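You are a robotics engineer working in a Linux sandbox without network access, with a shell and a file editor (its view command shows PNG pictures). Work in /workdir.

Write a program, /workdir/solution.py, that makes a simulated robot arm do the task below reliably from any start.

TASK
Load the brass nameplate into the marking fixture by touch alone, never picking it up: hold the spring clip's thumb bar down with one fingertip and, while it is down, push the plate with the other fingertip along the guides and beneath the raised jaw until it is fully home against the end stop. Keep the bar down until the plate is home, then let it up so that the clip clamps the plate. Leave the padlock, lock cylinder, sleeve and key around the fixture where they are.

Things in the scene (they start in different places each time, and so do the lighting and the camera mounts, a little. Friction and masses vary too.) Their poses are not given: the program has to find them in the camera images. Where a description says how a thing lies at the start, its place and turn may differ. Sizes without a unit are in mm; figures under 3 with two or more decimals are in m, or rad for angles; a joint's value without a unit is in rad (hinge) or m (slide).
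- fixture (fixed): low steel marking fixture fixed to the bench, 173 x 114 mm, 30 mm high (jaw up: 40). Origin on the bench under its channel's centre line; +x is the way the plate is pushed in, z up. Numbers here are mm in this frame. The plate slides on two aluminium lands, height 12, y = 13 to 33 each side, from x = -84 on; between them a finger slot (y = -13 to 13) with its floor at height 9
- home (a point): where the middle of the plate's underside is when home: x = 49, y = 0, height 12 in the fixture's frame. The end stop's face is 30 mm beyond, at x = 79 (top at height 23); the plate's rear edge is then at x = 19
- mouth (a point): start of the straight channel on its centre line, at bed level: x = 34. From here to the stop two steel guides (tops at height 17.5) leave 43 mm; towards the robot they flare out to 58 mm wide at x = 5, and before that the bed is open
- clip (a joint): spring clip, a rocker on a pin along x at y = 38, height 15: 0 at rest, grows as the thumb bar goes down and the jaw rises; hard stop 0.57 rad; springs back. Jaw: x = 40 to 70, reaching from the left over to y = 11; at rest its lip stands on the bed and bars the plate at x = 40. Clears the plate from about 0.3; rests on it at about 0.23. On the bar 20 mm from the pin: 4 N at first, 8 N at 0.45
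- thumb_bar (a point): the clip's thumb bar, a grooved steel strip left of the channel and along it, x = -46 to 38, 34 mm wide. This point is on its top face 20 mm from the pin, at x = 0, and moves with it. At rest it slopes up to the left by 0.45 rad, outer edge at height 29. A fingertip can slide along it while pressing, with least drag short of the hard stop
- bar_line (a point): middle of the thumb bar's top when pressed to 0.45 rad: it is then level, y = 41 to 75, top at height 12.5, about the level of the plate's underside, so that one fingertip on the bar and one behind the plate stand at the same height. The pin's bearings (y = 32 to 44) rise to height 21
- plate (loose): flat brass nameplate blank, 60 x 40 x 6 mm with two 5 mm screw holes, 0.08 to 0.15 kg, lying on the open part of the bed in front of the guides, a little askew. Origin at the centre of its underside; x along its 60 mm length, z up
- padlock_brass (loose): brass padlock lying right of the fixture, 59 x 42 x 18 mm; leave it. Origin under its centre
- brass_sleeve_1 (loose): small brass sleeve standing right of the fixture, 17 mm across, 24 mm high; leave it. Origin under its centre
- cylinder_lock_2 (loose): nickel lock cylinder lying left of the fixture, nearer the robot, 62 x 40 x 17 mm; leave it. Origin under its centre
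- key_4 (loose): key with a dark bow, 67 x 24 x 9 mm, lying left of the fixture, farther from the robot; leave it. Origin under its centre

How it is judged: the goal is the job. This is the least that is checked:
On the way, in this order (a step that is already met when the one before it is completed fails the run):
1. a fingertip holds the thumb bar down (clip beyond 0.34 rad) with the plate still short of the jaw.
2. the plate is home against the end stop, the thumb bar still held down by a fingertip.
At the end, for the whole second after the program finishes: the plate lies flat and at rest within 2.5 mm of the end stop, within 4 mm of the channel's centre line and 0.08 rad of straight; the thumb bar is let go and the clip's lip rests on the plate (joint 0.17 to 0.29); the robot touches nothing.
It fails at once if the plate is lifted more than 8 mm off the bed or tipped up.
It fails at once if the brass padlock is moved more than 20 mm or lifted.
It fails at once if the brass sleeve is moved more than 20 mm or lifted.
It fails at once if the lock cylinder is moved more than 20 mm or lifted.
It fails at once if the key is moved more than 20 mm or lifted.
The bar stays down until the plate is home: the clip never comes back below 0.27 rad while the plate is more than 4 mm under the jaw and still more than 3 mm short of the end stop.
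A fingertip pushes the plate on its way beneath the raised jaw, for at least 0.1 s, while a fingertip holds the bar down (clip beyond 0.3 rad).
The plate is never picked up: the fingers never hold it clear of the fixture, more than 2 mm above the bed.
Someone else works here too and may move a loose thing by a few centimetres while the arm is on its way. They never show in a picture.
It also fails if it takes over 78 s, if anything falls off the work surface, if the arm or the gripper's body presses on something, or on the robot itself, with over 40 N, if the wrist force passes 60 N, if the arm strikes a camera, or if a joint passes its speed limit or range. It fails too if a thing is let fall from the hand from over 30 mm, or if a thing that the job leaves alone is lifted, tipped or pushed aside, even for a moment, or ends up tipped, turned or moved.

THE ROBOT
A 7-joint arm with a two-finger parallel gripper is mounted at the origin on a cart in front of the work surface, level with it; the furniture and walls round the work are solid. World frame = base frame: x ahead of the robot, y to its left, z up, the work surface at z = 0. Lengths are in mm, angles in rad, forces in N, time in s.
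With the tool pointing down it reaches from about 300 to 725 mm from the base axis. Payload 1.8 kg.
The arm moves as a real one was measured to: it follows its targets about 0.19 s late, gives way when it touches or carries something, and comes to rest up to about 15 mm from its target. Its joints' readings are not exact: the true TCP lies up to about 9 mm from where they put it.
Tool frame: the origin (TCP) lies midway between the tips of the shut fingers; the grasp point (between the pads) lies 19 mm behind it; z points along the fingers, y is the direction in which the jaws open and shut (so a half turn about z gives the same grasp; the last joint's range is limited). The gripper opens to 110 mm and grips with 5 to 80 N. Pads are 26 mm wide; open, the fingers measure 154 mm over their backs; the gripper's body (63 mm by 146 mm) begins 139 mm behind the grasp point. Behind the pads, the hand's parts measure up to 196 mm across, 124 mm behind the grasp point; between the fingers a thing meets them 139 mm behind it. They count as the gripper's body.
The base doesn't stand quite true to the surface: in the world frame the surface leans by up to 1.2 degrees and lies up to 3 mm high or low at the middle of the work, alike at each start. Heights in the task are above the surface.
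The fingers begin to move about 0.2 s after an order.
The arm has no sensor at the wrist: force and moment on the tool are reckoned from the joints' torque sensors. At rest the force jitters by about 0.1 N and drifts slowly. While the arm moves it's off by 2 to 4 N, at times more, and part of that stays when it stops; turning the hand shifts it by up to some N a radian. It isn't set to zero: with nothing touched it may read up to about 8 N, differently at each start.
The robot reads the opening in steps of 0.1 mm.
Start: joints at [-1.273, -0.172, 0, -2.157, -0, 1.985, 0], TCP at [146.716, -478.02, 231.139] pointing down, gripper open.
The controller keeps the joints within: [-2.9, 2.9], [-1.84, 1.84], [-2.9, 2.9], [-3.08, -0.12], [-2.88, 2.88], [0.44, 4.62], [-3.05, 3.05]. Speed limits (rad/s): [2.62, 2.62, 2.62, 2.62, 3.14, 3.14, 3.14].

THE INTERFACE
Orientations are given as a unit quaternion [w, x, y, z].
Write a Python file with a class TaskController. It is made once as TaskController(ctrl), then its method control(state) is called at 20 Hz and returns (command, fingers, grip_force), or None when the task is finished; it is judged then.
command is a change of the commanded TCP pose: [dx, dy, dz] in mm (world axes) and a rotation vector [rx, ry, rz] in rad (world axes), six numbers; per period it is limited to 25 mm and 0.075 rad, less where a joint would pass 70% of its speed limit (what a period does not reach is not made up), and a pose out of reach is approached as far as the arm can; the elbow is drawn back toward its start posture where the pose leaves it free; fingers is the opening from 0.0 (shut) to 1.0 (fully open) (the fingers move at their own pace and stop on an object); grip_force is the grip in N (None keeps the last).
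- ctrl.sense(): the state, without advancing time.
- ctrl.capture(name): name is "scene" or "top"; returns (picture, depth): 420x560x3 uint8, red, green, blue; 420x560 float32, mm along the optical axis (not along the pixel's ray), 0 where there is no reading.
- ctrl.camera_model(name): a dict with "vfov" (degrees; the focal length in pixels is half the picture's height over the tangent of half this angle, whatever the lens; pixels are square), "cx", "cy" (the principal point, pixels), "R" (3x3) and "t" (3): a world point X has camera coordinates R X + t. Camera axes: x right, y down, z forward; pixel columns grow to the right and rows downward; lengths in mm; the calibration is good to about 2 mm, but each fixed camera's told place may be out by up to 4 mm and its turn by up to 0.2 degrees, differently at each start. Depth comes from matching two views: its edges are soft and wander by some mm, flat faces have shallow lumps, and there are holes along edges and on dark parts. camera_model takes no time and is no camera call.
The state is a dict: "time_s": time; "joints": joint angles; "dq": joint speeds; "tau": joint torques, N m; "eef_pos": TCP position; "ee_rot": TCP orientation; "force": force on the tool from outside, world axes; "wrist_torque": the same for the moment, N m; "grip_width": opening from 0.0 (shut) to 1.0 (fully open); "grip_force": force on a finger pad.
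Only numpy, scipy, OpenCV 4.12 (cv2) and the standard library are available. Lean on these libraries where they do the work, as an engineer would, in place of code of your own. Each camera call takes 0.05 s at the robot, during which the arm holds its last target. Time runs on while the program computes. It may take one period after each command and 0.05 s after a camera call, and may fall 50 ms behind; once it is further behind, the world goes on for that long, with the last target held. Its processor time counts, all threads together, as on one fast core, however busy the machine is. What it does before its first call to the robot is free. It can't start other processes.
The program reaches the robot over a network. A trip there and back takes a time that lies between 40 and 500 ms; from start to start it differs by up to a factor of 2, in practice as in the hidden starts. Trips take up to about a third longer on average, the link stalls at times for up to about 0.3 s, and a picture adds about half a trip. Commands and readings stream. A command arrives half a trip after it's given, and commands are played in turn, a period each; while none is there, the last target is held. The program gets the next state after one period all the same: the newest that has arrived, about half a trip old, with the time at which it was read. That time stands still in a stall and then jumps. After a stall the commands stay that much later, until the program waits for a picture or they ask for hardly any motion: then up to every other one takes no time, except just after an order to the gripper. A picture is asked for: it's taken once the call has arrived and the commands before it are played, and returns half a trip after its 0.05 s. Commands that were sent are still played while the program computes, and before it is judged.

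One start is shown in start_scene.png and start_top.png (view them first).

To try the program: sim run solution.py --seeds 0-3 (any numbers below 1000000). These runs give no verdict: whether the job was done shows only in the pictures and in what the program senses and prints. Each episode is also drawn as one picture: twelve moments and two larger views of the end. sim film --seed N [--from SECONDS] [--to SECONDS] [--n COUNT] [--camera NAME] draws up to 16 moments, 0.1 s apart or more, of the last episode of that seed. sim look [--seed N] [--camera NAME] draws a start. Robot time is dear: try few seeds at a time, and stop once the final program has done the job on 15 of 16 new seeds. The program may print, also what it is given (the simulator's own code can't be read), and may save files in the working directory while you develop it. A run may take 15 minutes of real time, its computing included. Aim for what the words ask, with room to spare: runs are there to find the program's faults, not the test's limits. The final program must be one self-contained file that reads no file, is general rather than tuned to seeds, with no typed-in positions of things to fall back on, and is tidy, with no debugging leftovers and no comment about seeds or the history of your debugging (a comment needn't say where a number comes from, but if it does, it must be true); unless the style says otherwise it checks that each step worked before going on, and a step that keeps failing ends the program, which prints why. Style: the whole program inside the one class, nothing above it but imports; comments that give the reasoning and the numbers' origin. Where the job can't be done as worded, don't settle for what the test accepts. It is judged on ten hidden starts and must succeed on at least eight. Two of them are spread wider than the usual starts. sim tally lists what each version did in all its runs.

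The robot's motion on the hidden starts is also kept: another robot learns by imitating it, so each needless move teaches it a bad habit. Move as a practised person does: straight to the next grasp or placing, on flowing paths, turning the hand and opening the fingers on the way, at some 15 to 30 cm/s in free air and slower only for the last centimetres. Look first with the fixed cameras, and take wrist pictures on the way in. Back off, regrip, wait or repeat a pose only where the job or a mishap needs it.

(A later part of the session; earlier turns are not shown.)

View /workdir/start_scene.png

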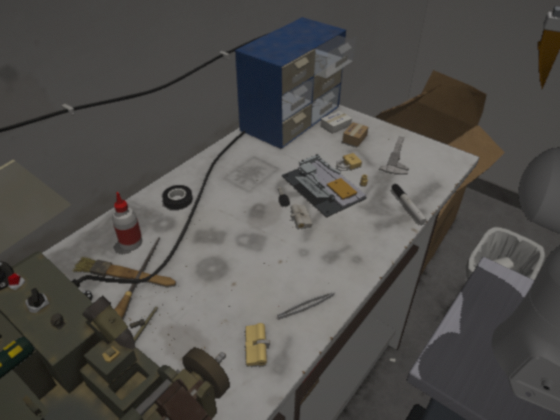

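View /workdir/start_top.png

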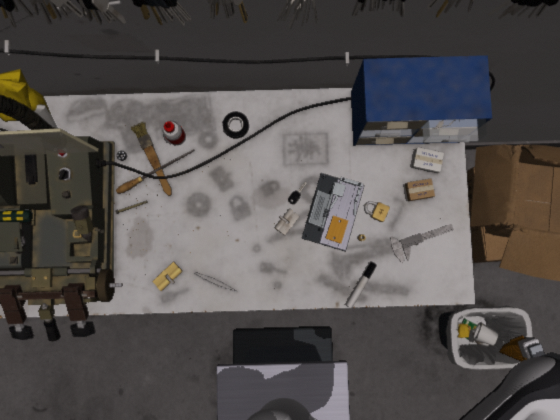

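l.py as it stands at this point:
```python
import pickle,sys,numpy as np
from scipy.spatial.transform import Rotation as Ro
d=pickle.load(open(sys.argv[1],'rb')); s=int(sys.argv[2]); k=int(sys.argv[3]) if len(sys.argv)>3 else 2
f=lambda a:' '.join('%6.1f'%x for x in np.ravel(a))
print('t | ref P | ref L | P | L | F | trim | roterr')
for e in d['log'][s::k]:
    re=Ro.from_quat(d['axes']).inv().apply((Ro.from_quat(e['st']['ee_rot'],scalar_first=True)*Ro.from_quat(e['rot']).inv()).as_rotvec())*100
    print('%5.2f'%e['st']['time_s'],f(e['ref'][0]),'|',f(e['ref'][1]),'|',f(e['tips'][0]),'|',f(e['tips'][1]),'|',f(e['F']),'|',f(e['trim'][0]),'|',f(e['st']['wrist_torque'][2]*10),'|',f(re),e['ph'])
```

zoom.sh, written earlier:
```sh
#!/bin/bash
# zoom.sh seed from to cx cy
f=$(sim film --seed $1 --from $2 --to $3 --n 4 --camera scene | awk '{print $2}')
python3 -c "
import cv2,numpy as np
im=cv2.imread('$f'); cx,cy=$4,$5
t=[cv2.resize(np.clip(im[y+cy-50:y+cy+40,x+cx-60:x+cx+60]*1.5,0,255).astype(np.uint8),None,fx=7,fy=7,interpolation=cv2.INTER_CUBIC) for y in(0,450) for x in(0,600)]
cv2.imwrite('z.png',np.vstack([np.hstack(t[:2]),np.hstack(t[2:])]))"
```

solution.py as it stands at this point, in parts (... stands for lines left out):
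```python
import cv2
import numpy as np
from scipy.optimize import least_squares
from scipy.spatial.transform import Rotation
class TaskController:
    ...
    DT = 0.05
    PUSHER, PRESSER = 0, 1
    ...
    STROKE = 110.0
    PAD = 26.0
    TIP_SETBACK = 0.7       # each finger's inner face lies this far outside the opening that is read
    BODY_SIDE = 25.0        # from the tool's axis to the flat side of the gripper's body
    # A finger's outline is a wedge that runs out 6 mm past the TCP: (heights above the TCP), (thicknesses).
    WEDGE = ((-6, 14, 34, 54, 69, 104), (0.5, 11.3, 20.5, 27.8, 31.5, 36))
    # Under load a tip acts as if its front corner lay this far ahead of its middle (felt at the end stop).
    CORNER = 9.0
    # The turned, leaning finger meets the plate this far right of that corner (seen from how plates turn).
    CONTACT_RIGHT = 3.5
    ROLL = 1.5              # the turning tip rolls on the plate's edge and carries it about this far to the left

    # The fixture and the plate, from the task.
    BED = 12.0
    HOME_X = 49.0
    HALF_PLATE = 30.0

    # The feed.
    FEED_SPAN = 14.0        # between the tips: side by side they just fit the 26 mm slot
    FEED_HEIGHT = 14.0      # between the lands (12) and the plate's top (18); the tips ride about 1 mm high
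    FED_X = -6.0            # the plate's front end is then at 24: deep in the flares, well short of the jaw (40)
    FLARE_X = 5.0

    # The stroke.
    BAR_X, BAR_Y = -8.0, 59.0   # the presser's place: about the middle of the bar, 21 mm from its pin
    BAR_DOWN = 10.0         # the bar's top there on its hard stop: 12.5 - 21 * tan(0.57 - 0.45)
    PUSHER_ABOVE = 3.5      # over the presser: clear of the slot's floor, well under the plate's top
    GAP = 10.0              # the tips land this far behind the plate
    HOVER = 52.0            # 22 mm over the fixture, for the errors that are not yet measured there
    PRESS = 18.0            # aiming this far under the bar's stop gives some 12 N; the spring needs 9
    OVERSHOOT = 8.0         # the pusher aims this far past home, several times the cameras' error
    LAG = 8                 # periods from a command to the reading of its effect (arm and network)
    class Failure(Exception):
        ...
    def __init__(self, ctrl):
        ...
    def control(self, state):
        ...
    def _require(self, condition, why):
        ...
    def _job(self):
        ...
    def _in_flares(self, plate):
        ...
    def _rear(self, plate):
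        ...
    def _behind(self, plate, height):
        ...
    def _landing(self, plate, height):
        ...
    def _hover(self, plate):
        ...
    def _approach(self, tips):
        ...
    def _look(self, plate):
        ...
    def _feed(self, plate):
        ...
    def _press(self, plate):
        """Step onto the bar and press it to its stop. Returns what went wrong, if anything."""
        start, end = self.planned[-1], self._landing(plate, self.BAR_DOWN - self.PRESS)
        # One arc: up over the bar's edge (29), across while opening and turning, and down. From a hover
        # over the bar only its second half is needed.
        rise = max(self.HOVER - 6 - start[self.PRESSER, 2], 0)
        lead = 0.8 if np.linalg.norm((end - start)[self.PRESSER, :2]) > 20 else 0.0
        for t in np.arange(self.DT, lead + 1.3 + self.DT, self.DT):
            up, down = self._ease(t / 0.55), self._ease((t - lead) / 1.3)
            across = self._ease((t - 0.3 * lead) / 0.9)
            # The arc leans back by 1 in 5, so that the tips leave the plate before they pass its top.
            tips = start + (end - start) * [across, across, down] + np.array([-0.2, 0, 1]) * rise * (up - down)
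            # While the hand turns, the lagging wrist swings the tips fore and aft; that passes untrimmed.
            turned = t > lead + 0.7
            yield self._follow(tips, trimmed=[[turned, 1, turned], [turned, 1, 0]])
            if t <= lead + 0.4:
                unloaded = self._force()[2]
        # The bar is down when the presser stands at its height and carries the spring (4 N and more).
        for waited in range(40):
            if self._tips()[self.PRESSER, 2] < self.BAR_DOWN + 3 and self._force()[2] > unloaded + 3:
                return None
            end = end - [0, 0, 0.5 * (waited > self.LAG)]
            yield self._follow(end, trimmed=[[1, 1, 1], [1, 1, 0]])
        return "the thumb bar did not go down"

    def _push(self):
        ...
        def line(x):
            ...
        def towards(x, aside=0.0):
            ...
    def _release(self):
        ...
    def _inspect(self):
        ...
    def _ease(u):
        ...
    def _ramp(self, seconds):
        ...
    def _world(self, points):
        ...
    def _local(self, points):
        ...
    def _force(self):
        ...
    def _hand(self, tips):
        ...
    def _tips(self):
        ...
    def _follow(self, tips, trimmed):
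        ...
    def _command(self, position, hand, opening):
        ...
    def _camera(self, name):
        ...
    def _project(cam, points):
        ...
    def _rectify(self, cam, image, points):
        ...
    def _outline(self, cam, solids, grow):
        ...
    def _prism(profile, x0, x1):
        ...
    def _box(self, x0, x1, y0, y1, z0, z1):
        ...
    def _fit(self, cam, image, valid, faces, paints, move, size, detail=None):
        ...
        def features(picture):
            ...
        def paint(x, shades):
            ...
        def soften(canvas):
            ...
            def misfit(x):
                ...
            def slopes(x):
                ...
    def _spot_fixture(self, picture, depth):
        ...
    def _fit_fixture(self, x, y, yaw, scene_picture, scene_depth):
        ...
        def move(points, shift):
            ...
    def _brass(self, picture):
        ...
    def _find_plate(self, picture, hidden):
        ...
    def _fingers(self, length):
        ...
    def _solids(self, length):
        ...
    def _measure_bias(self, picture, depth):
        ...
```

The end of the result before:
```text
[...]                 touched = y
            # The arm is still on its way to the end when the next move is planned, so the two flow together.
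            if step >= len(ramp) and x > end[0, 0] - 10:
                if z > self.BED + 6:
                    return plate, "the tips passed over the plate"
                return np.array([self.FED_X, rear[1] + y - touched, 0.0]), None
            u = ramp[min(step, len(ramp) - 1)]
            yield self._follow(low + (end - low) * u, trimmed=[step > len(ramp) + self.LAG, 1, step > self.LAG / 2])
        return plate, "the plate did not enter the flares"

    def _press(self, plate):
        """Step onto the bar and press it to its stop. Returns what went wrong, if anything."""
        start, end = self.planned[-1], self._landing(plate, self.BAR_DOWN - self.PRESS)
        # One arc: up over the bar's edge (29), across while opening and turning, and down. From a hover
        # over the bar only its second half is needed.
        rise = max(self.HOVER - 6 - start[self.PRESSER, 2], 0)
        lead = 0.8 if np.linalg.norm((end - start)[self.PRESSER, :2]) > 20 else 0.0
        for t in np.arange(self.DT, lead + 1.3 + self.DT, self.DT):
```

```bash
cd /workdir && python3 - <<'E'
s=open('solution.py').read()
def rep(a,b):
    global s
    assert s.count(a)==1,(a,s.count(a)); s=s.replace(a,b)
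rep('''        for waited in range(40):
            if self._tips()[self.PRESSER, 2] < self.BAR_DOWN + 3 and self._force()[2] > unloaded + 3:
''','''        # The height is measured to about 3 mm; after pressing harder for a while, 5 mm are let pass.
        for waited in range(40):
            slack = 3 if waited < 3 * self.LAG else 5
            if self._tips()[self.PRESSER, 2] < self.BAR_DOWN + slack and self._force()[2] > unloaded + 3:
''')
rep('''    ROLL = 1.5              # the turning tip rolls on the plate's edge and carries it about this far to the left
''','''    ROLL = 1.5              # allowance: the turning tip rolls on the plate's edge and carries it to the left
''')
rep('''    FLARE_X = 5.0
''','''    FLARE_X = 5.0           # where the flares begin
''')
open('solution.py','w').write(s)
E
sed -n 212,236p solution.py; sim run solution.py --seeds 300-303
```

```text
        # over the bar only its second half is needed.
        rise = max(self.HOVER - 6 - start[self.PRESSER, 2], 0)
        lead = 0.8 if np.linalg.norm((end - start)[self.PRESSER, :2]) > 20 else 0.0
        for t in np.arange(self.DT, lead + 1.3 + self.DT, self.DT):
            up, down = self._ease(t / 0.55), self._ease((t - lead) / 1.3)
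            across = self._ease((t - 0.3 * lead) / 0.9)
            # The arc leans back by 1 in 5, so that the tips leave the plate before they pass its top.
            tips = start + (end - start) * [across, across, down] + np.array([-0.2, 0, 1]) * rise * (up - down)
            # While the hand turns, the lagging wrist swings the tips fore and aft; that passes untrimmed.
            turned = t > lead + 0.7
            yield self._follow(tips, trimmed=[[turned, 1, turned], [turned, 1, 0]])
            if t <= lead + 0.4:
                unloaded = self._force()[2]
        # The bar is down when the presser stands at its height and carries the spring (4 N and more).
        # The height is measured to about 3 mm; after pressing harder for a while, 5 mm are let pass.
        for waited in range(40):
            slack = 3 if waited < 3 * self.LAG else 5
            if self._tips()[self.PRESSER, 2] < self.BAR_DOWN + slack and self._force()[2] > unloaded + 3:
                return None
            end = end - [0, 0, 0.5 * (waited > self.LAG)]
            yield self._follow(end, trimmed=[[1, 1, 1], [1, 1, 0]])
        return "the thumb bar did not go down"

    def _push(self):
        """Push the plate home with the bar held down. Returns what went wrong, if anything."""
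seed 300: ran (14.26 s, 0.47 s of it while the program computed)
  peaks (forces smoothed over 0.04 s; joint_speed as a share of its limit): {'wrist_N': 22.3, 'joint_speed': 0.31}
  printed:
    The plate is home under the clip, seen at x = 50, y = -1 mm.
seed 301: ran (14.95 s, 0.46 s of it while the program computed)
  peaks (forces smoothed over 0.04 s; joint_speed as a share of its limit): {'wrist_N': 20.35, 'joint_speed': 0.31}
  printed:
    The plate is home under the clip, seen at x = 50, y = 0 mm.
seed 302: ran (15.57 s, 0.47 s of it while the program computed)
  peaks (forces smoothed over 0.04 s; joint_speed as a share of its limit): {'wrist_N': 17.8, 'joint_speed': 0.31}
  printed:
    The plate is home under the clip, seen at x = 50, y = 0 mm.
seed 303: ran (14.69 s, 0.55 s of it while the program computed)
  peaks (forces smoothed over 0.04 s; joint_speed as a share of its limit): {'wrist_N': 19.27, 'joint_speed': 0.3}
  printed:
    The plate is home under the clip, seen at x = 50, y = 0 mm.
seed 300 drawn, picture: /workdir/pics/film_106_300.png
seed 301 drawn, picture: /workdir/pics/film_106_301.png
seed 302 drawn, picture: /workdir/pics/film_106_302.png
seed 303 drawn, picture: /workdir/pics/film_106_303.png
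4 run
```

View /workdir/pics/film_106_300.png

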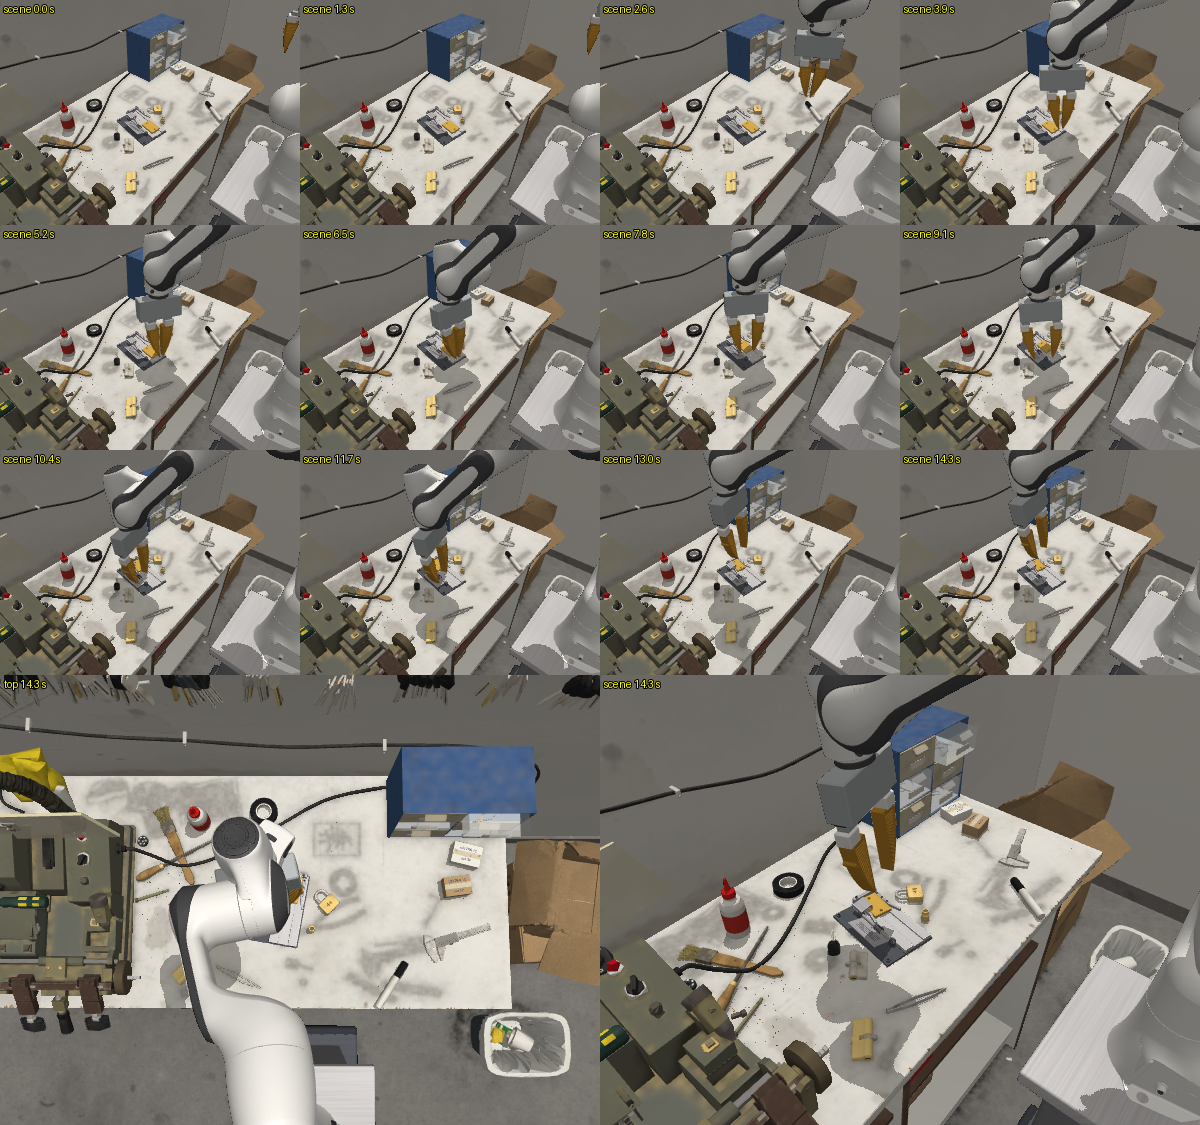

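```bash
cd /workdir && ./zoom.sh 300 7.6 9.7 283 250 && cp z.png z1.png && ./zoom.sh 300 10.6 13.0 283 250
```

View /workdir/z1.png

View /workdir/z.png

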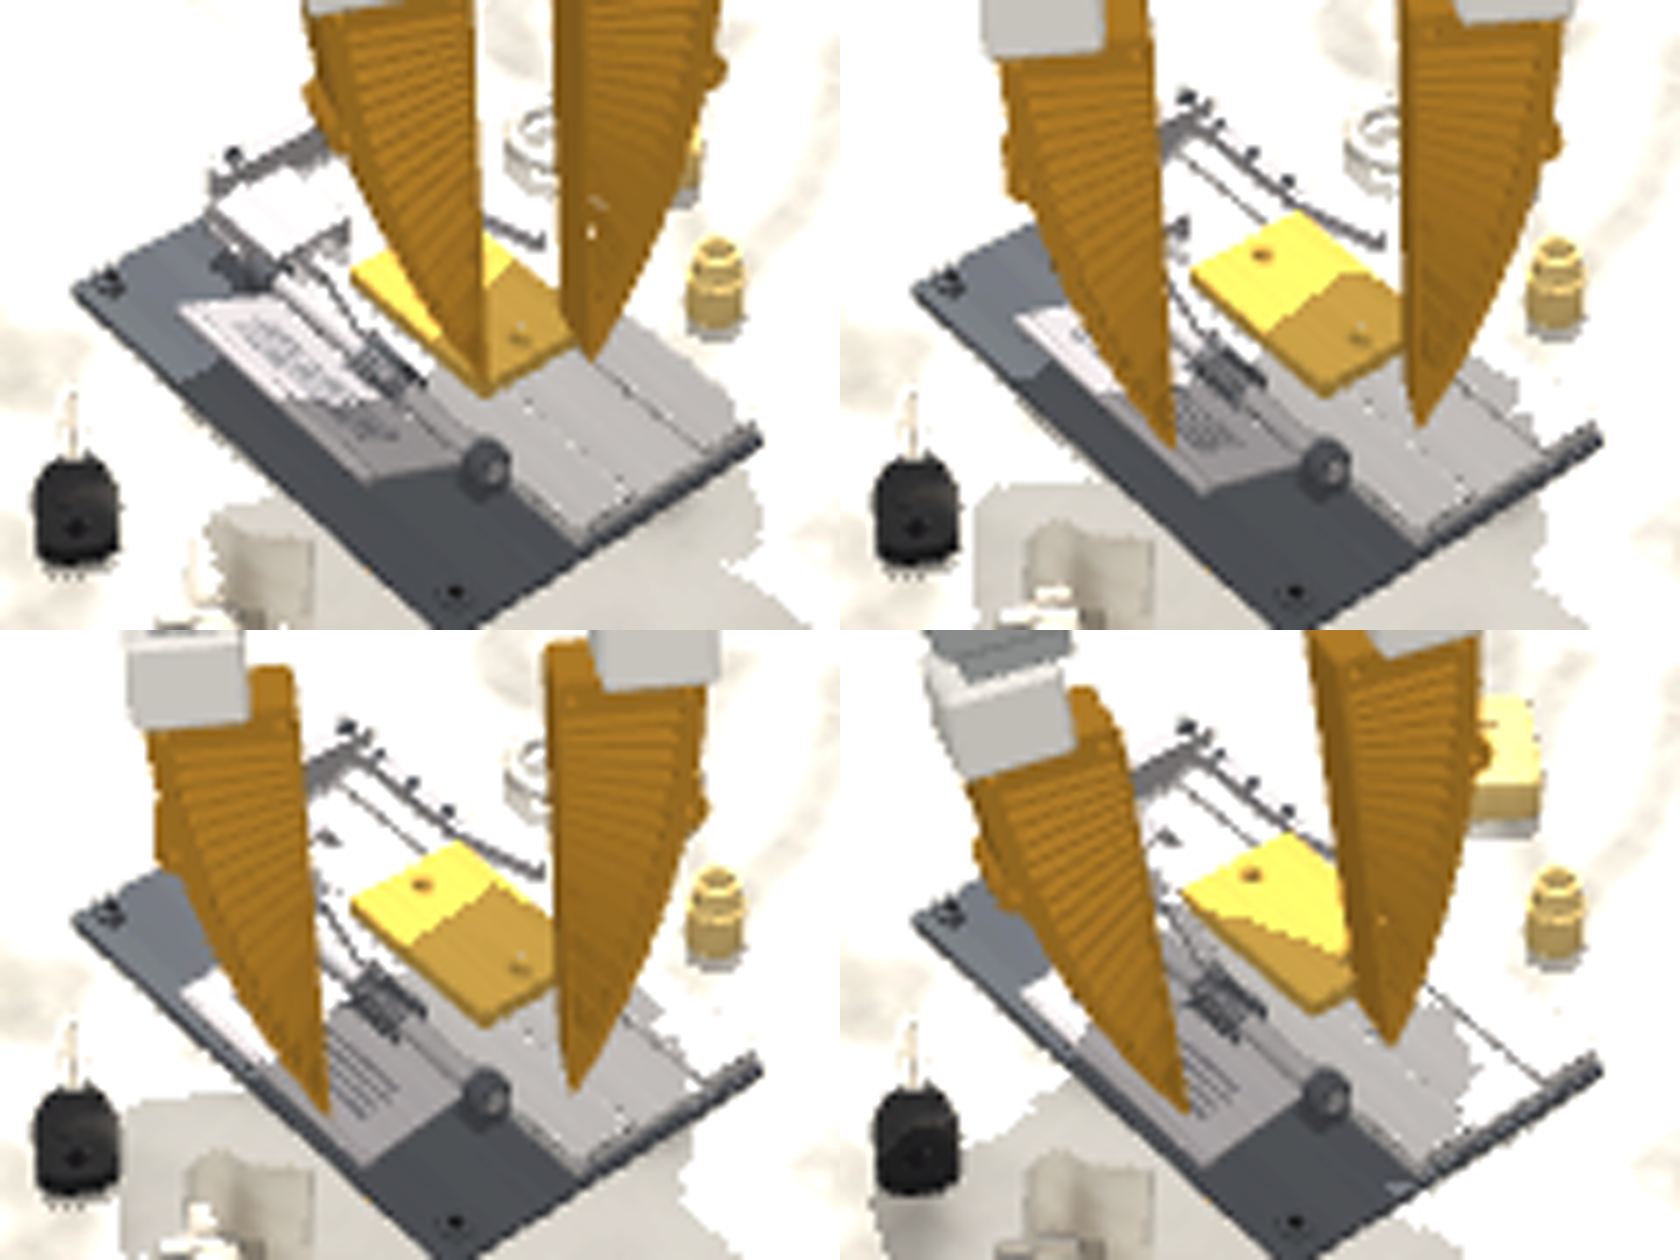

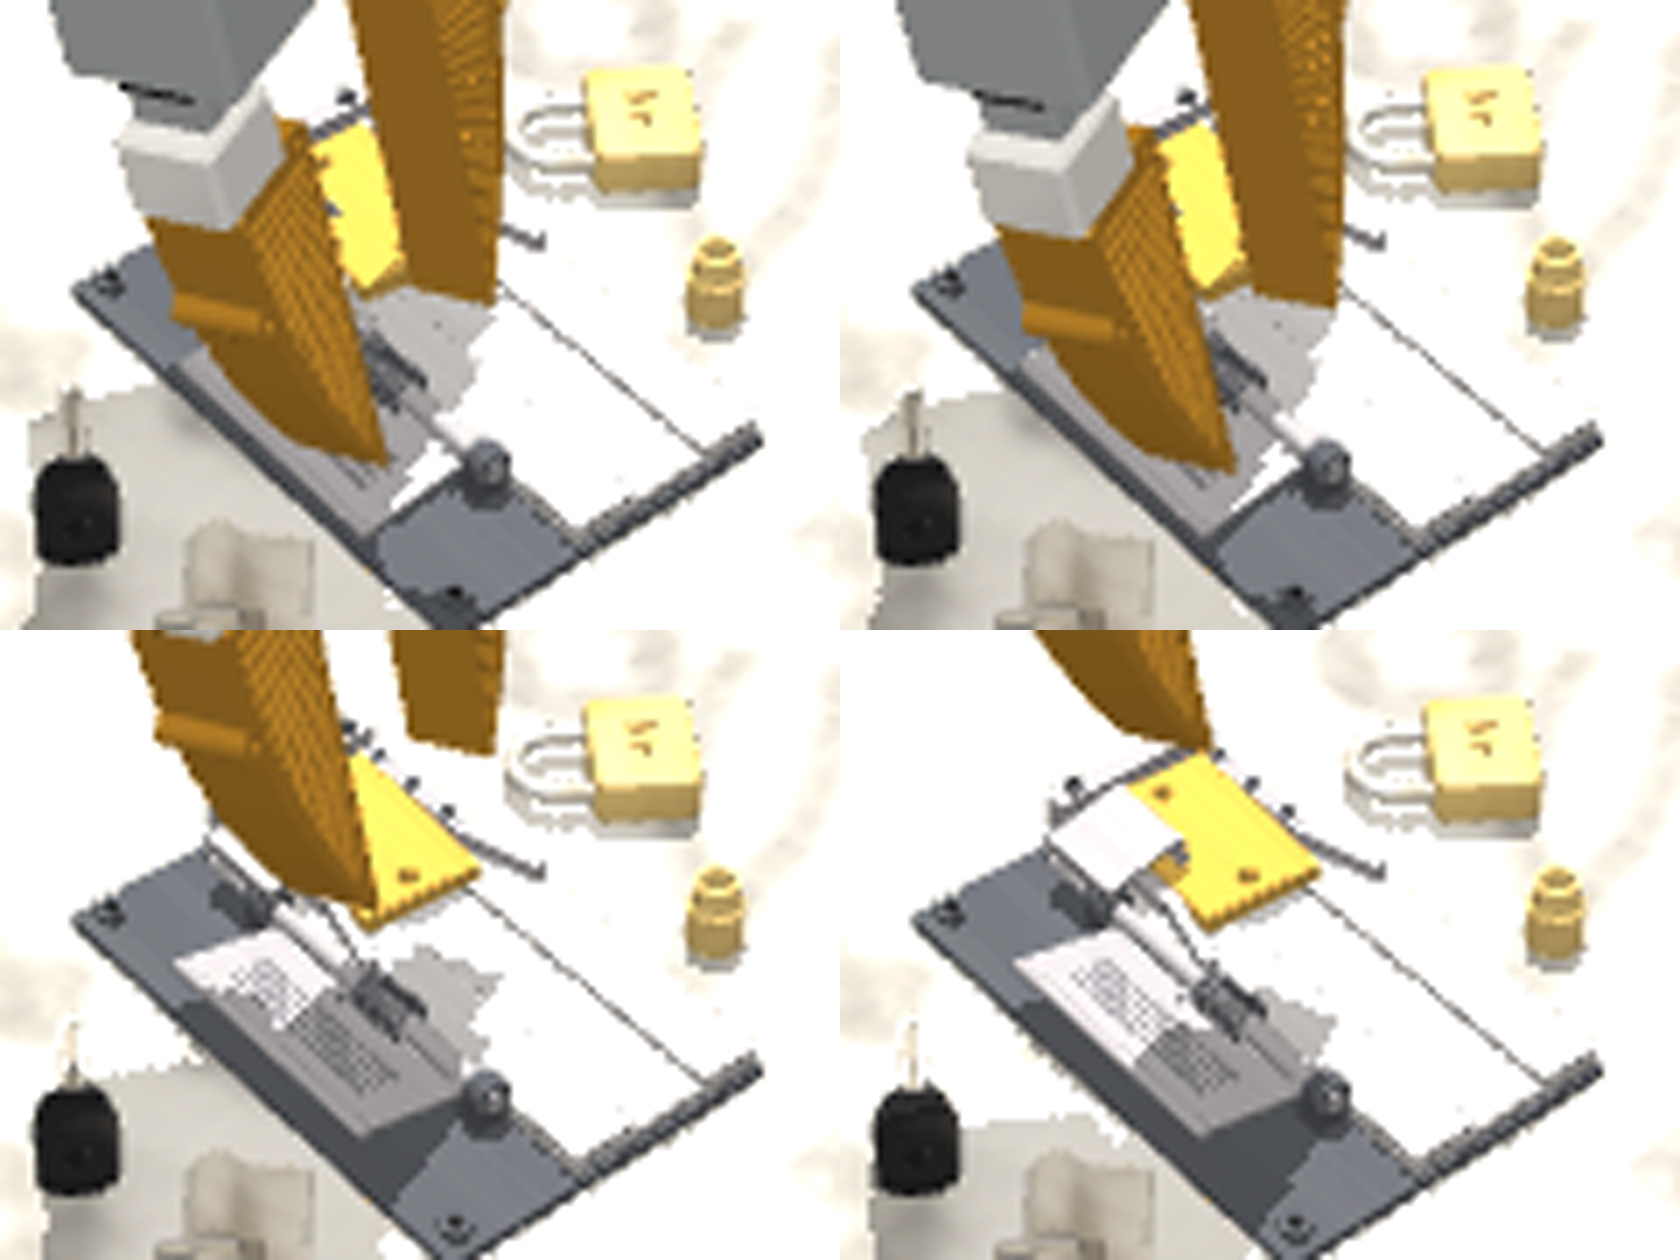

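```bash
cd /workdir && sed -i 's/# The arc leans back by 1 in 5, so that the tips leave the plate before they pass its top./# The arc leans back by 1 in 5, since the tips swing forward as they rise./' solution.py && sim run solution.py --seeds 304-309 | grep -v drawn
```

```text
seed 304: ran (24.95 s, 0.38 s of it while the program computed)
  peaks (forces smoothed over 0.04 s; joint_speed as a share of its limit): {'wrist_N': 24.2, 'joint_speed': 0.31}
  printed:
    The plate is at x = 12, y = 0 mm, not home: the plate jammed on its way
    The plate is home under the clip, seen at x = 50, y = 1 mm.
seed 305: ran (14.95 s, 0.51 s of it while the program computed)
  peaks (forces smoothed over 0.04 s; joint_speed as a share of its limit): {'wrist_N': 18.89, 'joint_speed': 0.3}
  printed:
    The plate is home under the clip, seen at x = 50, y = 0 mm.
seed 306: ran (15.77 s, 0.53 s of it while the program computed)
  peaks (forces smoothed over 0.04 s; joint_speed as a share of its limit): {'wrist_N': 21.54, 'joint_speed': 0.31}
  printed:
    The plate is home under the clip, seen at x = 50, y = -1 mm.
seed 307: ran (15.14 s, 0.47 s of it while the program computed)
  peaks (forces smoothed over 0.04 s; joint_speed as a share of its limit): {'wrist_N': 20.18, 'joint_speed': 0.3}
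  printed:
    The plate is home under the clip, seen at x = 49, y = 0 mm.
seed 308: ran (25.83 s, 0.49 s of it while the program computed)
  peaks (forces smoothed over 0.04 s; joint_speed as a share of its limit): {'wrist_N': 23.49, 'joint_speed': 0.31}
  printed:
    The plate is at x = 11, y = 0 mm, not home: the plate jammed on its way
    The plate is home under the clip, seen at x = 50, y = 0 mm.
seed 309: ran (15.1 s, 0.5 s of it while the program computed)
  peaks (forces smoothed over 0.04 s; joint_speed as a share of its limit): {'wrist_N': 20.41, 'joint_speed': 0.31}
  printed:
    The plate is home under the clip, seen at x = 49, y = 0 mm.
6 run
```

```bash
cd /workdir && cat solution.py wrap.txt > dev.py; sim run dev.py --seeds 304,308 | tee o.txt | grep -v drawn; for f in $(grep -o 'data/r.*pkl' o.txt); do python3 l.py $f 140 3 2>/dev/null| head -42 | cut -c1-185; done
```

```text
seed 304: ran (24.82 s, 0.55 s of it while the program computed)
  peaks (forces smoothed over 0.04 s; joint_speed as a share of its limit): {'wrist_N': 24.69, 'joint_speed': 0.31}
  printed:
    0.00 plate [-42.     2.    -0.07]
    4.67 bias [0.47 0.54 5.22] fixture [577.44 -78.5    1.09] 0.09
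    4.67 plate [-43.     1.    -0.03]
    16.70 plate [13.   -1.    0.03]
    The plate is at x = 13, y = -1 mm, not home: the plate jammed on its way
    23.41 plate [50.  1.  0.]
    The plate is home under the clip, seen at x = 50, y = 1 mm.
    data/r66716.pkl
seed 308: ran (25.74 s, 0.54 s of it while the program computed)
  peaks (forces smoothed over 0.04 s; joint_speed as a share of its limit): {'wrist_N': 24.15, 'joint_speed': 0.31}
  printed:
    0.00 plate [-42.  -4.   0.]
    5.08 bias [-1.47 -0.57 -1.29] fixture [560.85  30.51  -3.16] 0.0
    5.08 plate [-42.    -5.     0.07]
    17.37 plate [12. -2.  0.]
    The plate is at x = 12, y = -2 mm, not home: the plate jammed on its way
    24.33 plate [50.    0.   -0.03]
    The plate is home under the clip, seen at x = 50, y = 0 mm.
    data/r62820.pkl
2 run
t | ref P | ref L | P | L | F | trim | roterr
 8.68  -48.8    5.2   17.8 |  -10.8   59.0   15.9 |  -42.5    2.8   40.7 |  -17.1   46.2   40.7 |    2.2   -2.5    0.8 |    3.3   16.6   -3.3 |   -1.1 |    0.7   -4.5    8.3 _press
 8.82  -47.8    5.2    9.5 |   -9.8   59.0    6.9 |  -44.7    6.9   39.7 |  -12.9   57.7   39.6 |    3.3   -1.8    0.9 |    2.7   17.1   -3.1 |   -1.5 |    1.7   -4.4    5.3 _press
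 8.97  -46.9    5.2    2.3 |   -8.9   59.0   -0.7 |  -46.5   11.7   34.6 |  -11.1   66.5   34.0 |    2.5   -2.1    0.5 |    2.1   16.0   -2.9 |   -1.0 |    2.5   -4.0    3.9 _press
 9.12  -46.2    5.2   -2.6 |   -8.2   59.0   -6.0 |  -47.1   15.3   28.8 |  -11.1   70.4   27.8 |    1.1   -3.4    3.8 |    2.0   13.8   -2.7 |   -0.2 |    3.1   -3.5    3.2 _press
 9.28  -46.0    5.2   -4.5 |   -8.0   59.0   -8.0 |  -47.2   19.2   23.5 |  -11.0   74.1   22.2 |    3.1   -0.9    3.4 |    2.1   10.9   -2.4 |   -1.2 |    3.7   -3.1    2.9 _press
 9.43  -45.8    5.2   -4.5 |  -12.9   79.7   -8.0 |  -49.2   24.8   14.7 |  -12.9   79.7   12.8 |    4.3   -4.4    9.1 |    6.7  -13.5   -2.1 |    1.9 |    3.2   -0.2  -16.9 _push
 9.57  -43.5    5.2   -4.5 |  -12.9   79.7   -8.0 |  -48.2   23.9   14.6 |  -11.4   78.5   12.2 |   -0.3   -1.6   10.9 |    7.0  -12.8   -1.8 |   -0.9 |    3.1    0.2  -20.4 _push
 9.73  -38.8    5.2   -4.5 |  -12.9   79.7   -8.0 |  -48.3   23.7   14.1 |  -11.2   78.2   11.4 |   -0.3    0.4   14.2 |    7.1  -12.4   -1.6 |   -1.4 |    3.2    0.9  -26.5 _push
 9.86  -32.2    4.9   -4.5 |  -12.9   79.7   -8.0 |  -48.3   23.5   14.1 |  -11.1   78.0   11.1 |   -0.7    0.9   14.0 |    7.3  -11.9   -1.5 |   -2.1 |    3.6    2.0  -34.9 _push
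10.00  -24.3    3.2   -4.5 |  -12.9   79.7   -8.0 |  -48.0   22.3   14.1 |  -11.8   77.3   11.1 |   -0.4    6.2   14.4 |    7.5  -10.1   -1.4 |   -7.0 |    4.1    3.6  -43.8 _push
10.16  -15.6    2.0   -4.5 |  -12.9   79.7   -8.0 |  -47.4   17.0   14.4 |   -5.7   85.4   11.0 |   -0.5    5.4   12.8 |    6.9  -19.0   -1.3 |   -9.3 |    4.0    5.2  -51.5 _push
10.32   -6.5    2.0   -4.5 |  -12.9   79.7   -8.0 |  -47.0   17.2   14.3 |   -8.7   87.4   10.3 |   -2.1    5.6   14.1 |    7.7  -20.1   -1.4 |   -9.5 |    3.0    7.3  -58.6 _push
10.47    2.5    2.0   -4.5 |  -12.9   79.7   -8.0 |  -45.2   16.1   14.4 |  -12.8   86.9    9.9 |   -3.2    5.8   15.3 |    8.2  -17.9   -1.6 |   -9.5 |    1.5    9.0  -62.9 _push
10.62   10.7    2.0   -4.5 |  -12.9   79.7   -8.0 |  -41.3   13.1   14.6 |  -16.8   84.7    9.8 |   -3.1    5.0   14.9 |    7.5  -13.8   -1.8 |   -9.8 |   -0.2    9.6  -62.9 _push
10.78  -25.4    3.5   -4.5 |  -12.9   79.7   -8.0 |  -28.3    1.3   11.9 |  -12.5   77.0    6.9 |   -2.0    5.4   16.3 |    6.5  -16.2   -2.2 |  -10.6 |   -0.3    2.3   -4.3 _push
10.93  -32.1    4.9   -4.5 |  -12.9   79.7   -8.0 |  -24.7   -1.7   12.1 |  -15.8   82.9    7.6 |   -4.2    4.0   14.5 |    3.8  -25.2   -2.4 |   -9.7 |   -0.2    1.3   14.6 _push
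11.08  -32.1    4.9   -4.5 |  -12.9   79.7   -8.0 |  -20.5   -3.7   12.0 |  -21.3   81.6    7.9 |   -6.3    5.2   16.4 |    5.4  -19.1   -2.6 |  -10.7 |    0.4    1.9   26.1 _push
11.23  -32.1    4.9   -4.5 |  -12.9   79.7   -8.0 |  -18.8   -4.5   12.2 |  -25.1   79.0    8.3 |   -3.8    5.1   15.1 |    7.1  -12.4   -2.7 |   -9.4 |    0.9    2.1   32.6 _push
11.38  -32.1    4.9   -4.5 |  -12.9   79.7   -8.0 |  -19.9   -4.7   12.2 |  -19.4   76.0    7.8 |    1.9    4.4   13.0 |    8.0   -9.0   -2.8 |   -5.7 |   -0.0    1.0   24.5 _push
11.53  -20.0    2.3   -4.5 |  -15.4   78.7   -8.0 |  -20.1   -5.6   12.2 |  -14.0   82.1    8.4 |    2.1    5.5   13.7 |    9.3  -17.4   -3.0 |   -7.2 |    0.4    1.8   -1.1 _push
11.68  -19.5    2.3   -4.5 |  -15.4   78.7   -8.0 |  -19.9   -5.0   12.4 |  -12.0   84.3    8.5 |    2.2    3.4   11.6 |    9.0  -23.9   -3.0 |   -5.2 |    0.0    1.5   -3.6 _push
11.82  -18.7    2.2   -4.5 |  -15.4   78.7   -8.0 |  -20.0   -4.5   12.4 |  -12.1   73.1    8.5 |    2.9    1.5   12.2 |    9.6  -11.8   -3.1 |   -3.7 |   -0.1    1.5   -5.9 _push
11.97  -17.5    2.1   -4.5 |  -15.4   78.7   -8.0 |  -19.8   -3.9   12.4 |  -12.2   71.6    8.6 |    1.8   -0.4   11.9 |    9.8   -4.5   -3.2 |   -2.4 |    0.2    1.7   -7.4 _push
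12.10  -16.1    2.0   -5.5 |  -15.4   78.7   -9.0 |  -18.6   -3.7   12.3 |  -12.5   71.0    8.8 |    0.2    1.8   13.2 |    9.8    1.9   -3.2 |   -7.9 |    1.0    1.8   -7.3 _push
12.28  -14.3    2.0   -5.5 |  -15.4   78.7   -9.0 |  -17.7   -7.3   12.3 |  -12.8   78.7    8.6 |   -0.4    5.5   13.8 |    9.6   -4.8   -3.3 |   -9.5 |    0.8    2.2   -7.2 _push
12.41  -12.4    2.0   -5.5 |  -15.4   78.7   -9.0 |  -17.5   -6.1   12.2 |  -13.2   80.4    8.3 |   -2.7   -1.7   13.5 |    9.6  -10.9   -3.3 |   -4.7 |    0.0    2.6   -9.0 _push
12.57  -10.2    2.0   -5.5 |  -15.4   78.7   -9.0 |  -17.5   -4.6   12.4 |  -14.6   70.1    8.4 |   -1.3    3.4   14.6 |    9.3   -6.8   -3.5 |   -9.0 |   -0.7    3.0  -10.8 _push
12.72   -7.9    2.0   -5.5 |  -15.4   78.7   -9.0 |  -17.5    3.6   12.2 |  -15.6   70.1    8.6 |   -2.0   -0.0   16.0 |    9.5   -9.6   -3.5 |  -14.2 |   -1.1    3.5  -12.9 _push
12.87   -5.4    2.0   -5.5 |  -15.4   78.7   -9.0 |  -17.9    4.5   12.1 |  -16.5   70.6    8.6 |   -3.5    0.6   18.3 |    9.1   -7.1   -3.5 |  -10.9 |   -1.0    3.9  -15.4 _push
13.03   -2.8    2.0   -6.5 |  -15.4   78.7  -10.0 |  -18.6    2.1   12.1 |  -19.8   75.9    8.8 |   -3.5    5.1   17.2 |    8.8   -6.0   -3.5 |   -9.8 |   -0.4    4.6  -14.8 _push
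13.16   -0.1    2.0   -8.0 |  -15.4   78.7  -11.5 |  -18.6    2.7   12.1 |  -21.8   75.4    9.0 |   -4.5    1.6   17.2 |    7.6   -1.0   -3.4 |   -7.4 |    0.0    5.1  -15.5 _push
13.32    2.6    2.0   -9.5 |  -15.4   78.7  -13.0 |  -18.6    2.3   12.2 |  -24.3   76.4    9.4 |   -4.8    4.3   18.0 |    7.6   -2.8   -3.3 |   -9.5 |    0.4    5.9  -15.7 _push
13.46    2.0    2.0  -11.0 |  -15.4   78.7  -14.5 |  -18.6    2.5   12.2 |  -26.1   76.5    9.6 |   -5.0    2.0   17.4 |    8.9   -8.3   -3.1 |   -9.0 |    0.5    6.1  -12.5 _push
13.62  -10.6    2.0  -12.5 |  -15.4   78.7  -16.0 |  -18.6    2.4   12.1 |  -28.1   73.9    9.6 |   -6.1    2.7   19.4 |    9.2   -4.0   -2.9 |   -9.5 |    1.8    4.3    6.8 _push
13.78  -10.6    2.0  -14.0 |  -15.4   78.7  -17.5 |  -18.5    2.5   12.1 |  -30.2   72.4    9.5 |   -7.6    1.4   20.3 |    9.1   -2.1   -2.7 |  -10.1 |    2.0    4.4   10.0 _push
13.93  -10.6    2.0  -15.5 |  -15.4   78.7  -19.0 |  -18.2    4.3   12.1 |  -30.5   71.0    9.5 |   -8.2    1.6   20.9 |    9.1   -2.3   -2.4 |  -17.2 |    2.2    4.1   11.8 _push
14.04  -10.6    2.0  -16.5 |  -15.4   78.7  -20.0 |  -18.6    2.7   12.1 |  -32.3   72.7    9.5 |   -6.8    4.8   20.0 |    9.3   -6.5   -2.2 |  -11.9 |    2.3    4.3   12.9 _push
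14.22  -10.6    2.0  -16.5 |  -15.4   78.7  -20.0 |  -19.1    2.9   12.2 |  -28.2   74.3    8.5 |   -2.6    3.6   17.0 |    9.4   -7.3   -2.2 |   -6.3 |    0.9    3.4    6.3 _push
14.38  -16.2    2.0  -16.5 |  -20.3   78.7  -20.0 |  -19.2    3.2   12.3 |  -26.5   71.9    8.2 |   -1.5    3.0   17.3 |    9.4   -7.3   -2.2 |   -5.2 |    0.2    2.9    5.2 _release
14.53  -27.4    2.0  -14.5 |  -29.9   78.7  -18.0 |  -19.3    4.6   12.3 |  -26.2   70.9    8.2 |   -4.6    4.1   20.0 |    9.4   -7.3   -2.2 |   -6.8 |   -0.0    2.7    7.0 _release
14.68  -35.7    2.0   -4.7 |  -37.1   78.7   -8.2 |  -19.2    2.3   12.3 |  -26.3   72.2    7.9 |   -2.2    4.3   18.9 |    9.4   -7.3   -2.2 |   -7.5 |   -0.0    2.5    8.4 _release
t | ref P | ref L | P | L | F | trim | roterr
 8.70  -49.9    0.3   45.8 |  -21.2   46.3   45.8 |  -28.1   -6.8   16.4 |  -28.2    7.3   16.4 |   -6.5   -0.8   -0.9 |    8.2    3.6   -2.9 |   -2.5 |   -1.8   -5.0   55.9 _press
 8.84  -51.3    2.0   42.8 |  -15.8   55.6   42.6 |  -28.0   -5.2   24.1 |  -26.4    9.9   24.1 |   -6.1   -0.4   -0.2 |    8.2    5.1   -2.9 |   -3.1 |   -1.7   -5.7   47.5 _press
 9.00  -51.3    2.6   37.0 |  -13.3   59.0   36.4 |  -28.2   -4.6   34.9 |  -21.8   16.8   34.9 |   -6.8   -0.9    1.6 |    8.2    7.7   -2.9 |   -5.3 |   -1.5   -5.9   29.8 _press
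 9.13  -50.3    2.6   29.3 |  -12.3   59.0   28.2 |  -30.5   -3.5   39.0 |  -17.4   26.8   39.2 |   -5.6   -0.8    1.4 |    8.2   10.8   -2.9 |   -6.1 |   -0.6   -5.5   18.0 _press
 9.29  -49.2    2.6   20.7 |  -11.2   59.0   19.0 |  -35.7   -0.5   41.0 |  -13.4   40.8   41.3 |   -6.0   -0.1    0.3 |    8.2   13.3   -2.9 |   -6.0 |    0.6   -4.9    9.5 _press
 9.44  -48.1    2.6   12.2 |  -10.1   59.0    9.8 |  -39.3    2.5   41.1 |   -9.1   53.3   41.3 |   -7.5   -0.4    1.5 |    6.5   14.5   -2.7 |   -8.3 |    1.8   -4.7    5.4 _press
 9.59  -47.1    2.6    4.5 |   -9.1   59.0    1.6 |  -40.9    5.3   37.1 |   -5.8   61.9   37.1 |   -7.6    0.3    1.1 |    4.7   14.3   -2.5 |   -7.9 |    2.6   -4.6    3.6 _press
 9.74  -46.4    2.6   -1.3 |   -8.4   59.0   -4.6 |  -42.3    9.3   30.1 |   -6.2   66.8   29.5 |   -6.1   -0.9    3.1 |    3.3   13.0   -2.2 |   -6.3 |    3.3   -4.0    3.0 _press
 9.89  -46.0    2.6   -4.3 |   -8.0   59.0   -7.8 |  -42.2   11.3   24.1 |   -5.9   68.7   23.1 |   -5.7   -2.1    5.1 |    2.2   11.1   -1.8 |   -4.5 |    3.8   -3.5    2.6 _press
10.03  -46.0    2.6   -4.5 |   -8.0   59.0   -8.0 |  -42.7   12.5   19.3 |   -6.1   69.8   17.9 |   -6.1   -3.5    6.3 |    1.3    8.8   -1.5 |   -5.9 |    4.0   -3.1    2.1 _press
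10.18  -45.8    2.6   -4.5 |   -5.9   69.8   -8.0 |  -42.8   12.8   14.1 |   -5.9   69.8   12.1 |   -7.9   -4.6   11.3 |   -0.6   -2.1   -1.2 |   -8.2 |    3.2   -2.2   -3.8 _push
10.33  -43.5    2.6   -4.5 |   -5.9   69.8   -8.0 |  -42.7   12.8   13.9 |   -5.6   69.8   11.4 |   -9.2   -4.8   12.9 |   -0.7   -2.3   -0.9 |   -8.0 |    3.1   -1.9   -6.8 _push
10.48  -38.8    2.6   -4.5 |   -5.9   69.8   -8.0 |  -42.8   12.7   13.6 |   -5.6   69.7   10.8 |   -9.5   -3.5   13.4 |   -0.8   -2.3   -0.7 |   -8.3 |    3.3   -1.4  -12.4 _push
10.64  -32.2    2.6   -4.5 |   -5.9   69.8   -8.0 |  -42.8   12.5   13.7 |   -5.6   69.5   10.7 |   -8.8   -2.6   13.2 |   -1.0   -2.5   -0.6 |   -8.9 |    3.9   -0.6  -20.7 _push
10.79  -24.3    2.2   -4.5 |   -5.9   69.8   -8.0 |  -42.4   11.1   13.3 |   -6.0   68.7   10.2 |   -7.9   -0.8   11.6 |   -1.1   -2.5   -0.5 |  -10.1 |    4.6    0.6  -29.9 _push
10.92  -15.6    2.0   -4.5 |   -5.9   69.8   -8.0 |  -44.0    5.6   11.8 |   -5.4   70.6    8.1 |   -5.8    2.1   11.8 |   -1.7   -5.6   -0.5 |   -5.3 |    4.3    2.1  -39.7 _push
11.09   -6.5    2.0   -4.5 |   -5.9   69.8   -8.0 |  -41.5    6.9   11.8 |   -6.7   73.2    7.6 |   -8.9    0.9   11.2 |   -1.5   -7.8   -0.6 |   -8.6 |    3.5    3.8  -47.8 _push
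11.23    2.5    2.0   -4.5 |   -5.9   69.8   -8.0 |  -38.1    7.6   11.9 |   -8.7   74.0    7.5 |  -10.0    0.1   12.5 |   -0.9   -7.3   -0.8 |  -10.9 |    2.4    5.0  -54.3 _push
11.39  -10.7    2.0   -4.5 |   -5.9   69.8   -8.0 |  -33.0    6.9   11.8 |  -11.2   73.7    6.9 |   -8.5    1.0   11.4 |   -1.8   -9.4   -1.1 |   -9.4 |    0.6    2.2  -24.6 _push
11.55  -26.7    2.3   -4.5 |   -5.9   69.8   -8.0 |  -25.5    4.6   11.9 |  -12.1   73.3    6.9 |   -9.9    1.6   10.4 |   -4.1  -12.1   -1.4 |   -9.9 |   -1.2   -0.8   10.6 _push
11.70  -26.7    2.3   -4.5 |   -5.9   69.8   -8.0 |  -18.7    1.7   11.7 |  -13.7   73.3    6.6 |  -15.8    2.6   15.2 |   -4.1  -12.3   -1.8 |  -11.2 |   -1.6   -1.2   22.9 _push
11.84  -26.7    2.3   -4.5 |   -5.9   69.8   -8.0 |  -18.3    1.2   11.7 |  -20.8   73.3    6.7 |  -15.4    2.0   17.6 |   -1.6   -4.1   -2.1 |   -9.9 |   -1.1   -0.2   33.2 _push
12.00  -26.7    2.3   -4.5 |   -5.9   69.8   -8.0 |  -20.1    0.5   11.9 |  -21.1   73.2    6.7 |   -7.4    2.2   12.2 |   -1.6   -4.0   -2.5 |   -2.1 |   -1.6   -0.1   31.3 _push
12.14  -21.8    2.1   -4.5 |  -17.3   75.7   -8.0 |  -21.8   -2.8   11.5 |  -17.3   75.7    6.6 |   -7.9    3.8    8.4 |   10.0   -9.3   -2.8 |   -6.2 |   -1.3    1.8    0.3 _push
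12.28  -21.5    2.1   -4.5 |  -17.3   75.7   -8.0 |  -21.5   -3.0   11.4 |  -14.7   76.8    6.7 |   -8.4    2.9   10.7 |    9.6  -16.1   -3.1 |   -7.7 |   -1.7    1.4   -2.9 _push
12.44  -20.8    2.1   -4.5 |  -17.3   75.7   -8.0 |  -21.3   -0.9   11.3 |  -14.1   73.7    6.8 |   -7.6   -2.7   13.6 |    9.8  -14.1   -3.4 |   -1.5 |   -2.1    1.4   -5.0 _push
12.57  -19.8    2.1   -4.5 |  -17.3   75.7   -8.0 |  -21.1   -0.2   11.3 |  -13.9   71.2    7.0 |   -7.9    2.7   13.4 |   10.0   -7.2   -3.6 |   -2.4 |   -1.9    1.6   -6.8 _push
12.73  -18.4    2.0   -4.5 |  -17.3   75.7   -8.0 |  -20.2   -0.0   11.2 |  -14.3   71.1    7.1 |  -10.0    2.9   11.7 |   10.1   -0.7   -3.7 |   -9.6 |   -1.4    1.8   -6.9 _push
12.89  -16.8    2.0   -4.5 |  -17.3   75.7   -8.0 |  -19.6   -3.0   11.2 |  -14.7   73.8    7.1 |  -10.5    4.8   13.4 |    9.9   -0.5   -3.8 |   -7.7 |   -1.2    2.0   -7.1 _push
13.03  -15.0    2.0   -4.5 |  -17.3   75.7   -8.0 |  -19.3   -3.3   11.1 |  -15.2   77.3    7.2 |  -12.5    1.5   13.0 |    9.9   -6.8   -3.9 |   -9.2 |   -1.4    2.4   -8.3 _push
13.18  -13.0    2.0   -4.5 |  -17.3   75.7   -8.0 |  -18.8   -2.6   11.0 |  -15.5   72.3    7.3 |  -14.4    0.7   16.6 |    9.9   -8.0   -4.0 |   -5.0 |   -1.5    2.7  -10.5 _push
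13.33  -10.7    2.0   -4.5 |  -17.3   75.7   -8.0 |  -18.7    1.8   10.9 |  -16.1   70.9    7.6 |  -13.5    0.4   16.5 |   10.1  -11.0   -4.0 |  -11.0 |   -1.7    3.1  -12.9 _push
13.49   -8.3    2.0   -4.5 |  -17.3   75.7   -8.0 |  -18.7    6.2   10.8 |  -16.6   70.8    7.7 |  -15.7    0.8   17.7 |   10.0   -9.7   -3.9 |  -13.1 |   -1.6    3.4  -15.6 _push
13.63   -5.8    2.0   -4.5 |  -17.3   75.7   -8.0 |  -19.1    4.8   10.8 |  -18.3   72.0    7.9 |  -17.1    2.1   18.1 |    9.3   -5.1   -3.8 |  -11.5 |   -1.0    3.9  -16.9 _push
13.78   -3.2    2.0   -4.5 |  -17.3   75.7   -8.0 |  -19.3    4.4   10.9 |  -21.3   76.3    8.2 |  -15.4    0.9   17.1 |    8.9   -3.7   -3.6 |   -9.6 |   -0.2    4.5  -16.3 _push
13.93   -0.6    2.0   -5.0 |  -17.3   75.7   -8.5 |  -19.3    3.8   11.0 |  -23.6   77.3    8.6 |  -17.2    5.4   17.9 |    8.7   -3.5   -3.4 |  -10.8 |    0.4    5.2  -16.7 _push
14.07    2.1    2.0   -6.5 |  -17.3   75.7  -10.0 |  -19.4    4.1   11.0 |  -25.8   79.3    8.9 |  -17.2    2.8   18.3 |   10.0   -9.5   -3.1 |   -9.0 |    0.6    6.0  -17.5 _push
14.21    1.6    2.0   -8.0 |  -17.3   75.7  -11.5 |  -19.4    4.2   11.0 |  -27.5   77.1    8.9 |  -17.6    1.7   17.9 |   10.0   -9.3   -2.7 |   -6.1 |    0.9    6.1  -14.2 _push
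14.38  -11.4    2.0   -9.5 |  -17.3   75.7  -13.0 |  -19.4    4.1   11.0 |  -29.8   73.2    8.8 |  -17.5    1.3   17.1 |    9.7   -6.2   -2.4 |   -8.0 |    1.9    4.3    6.7 _push
14.54  -11.4    2.0  -11.0 |  -17.3   75.7  -14.5 |  -19.3    4.6   11.0 |  -31.5   72.3    8.7 |  -16.8    1.9   18.2 |    9.6   -5.2   -2.2 |  -11.4 |    2.0    4.6    9.6 _push
14.68  -11.4    2.0  -12.5 |  -17.3   75.7  -16.0 |  -19.3    3.8   11.0 |  -34.3   74.7    8.8 |  -18.2    5.7   20.4 |    9.9   -8.1   -1.9 |   -9.5 |    2.5    4.9   12.6 _push
```

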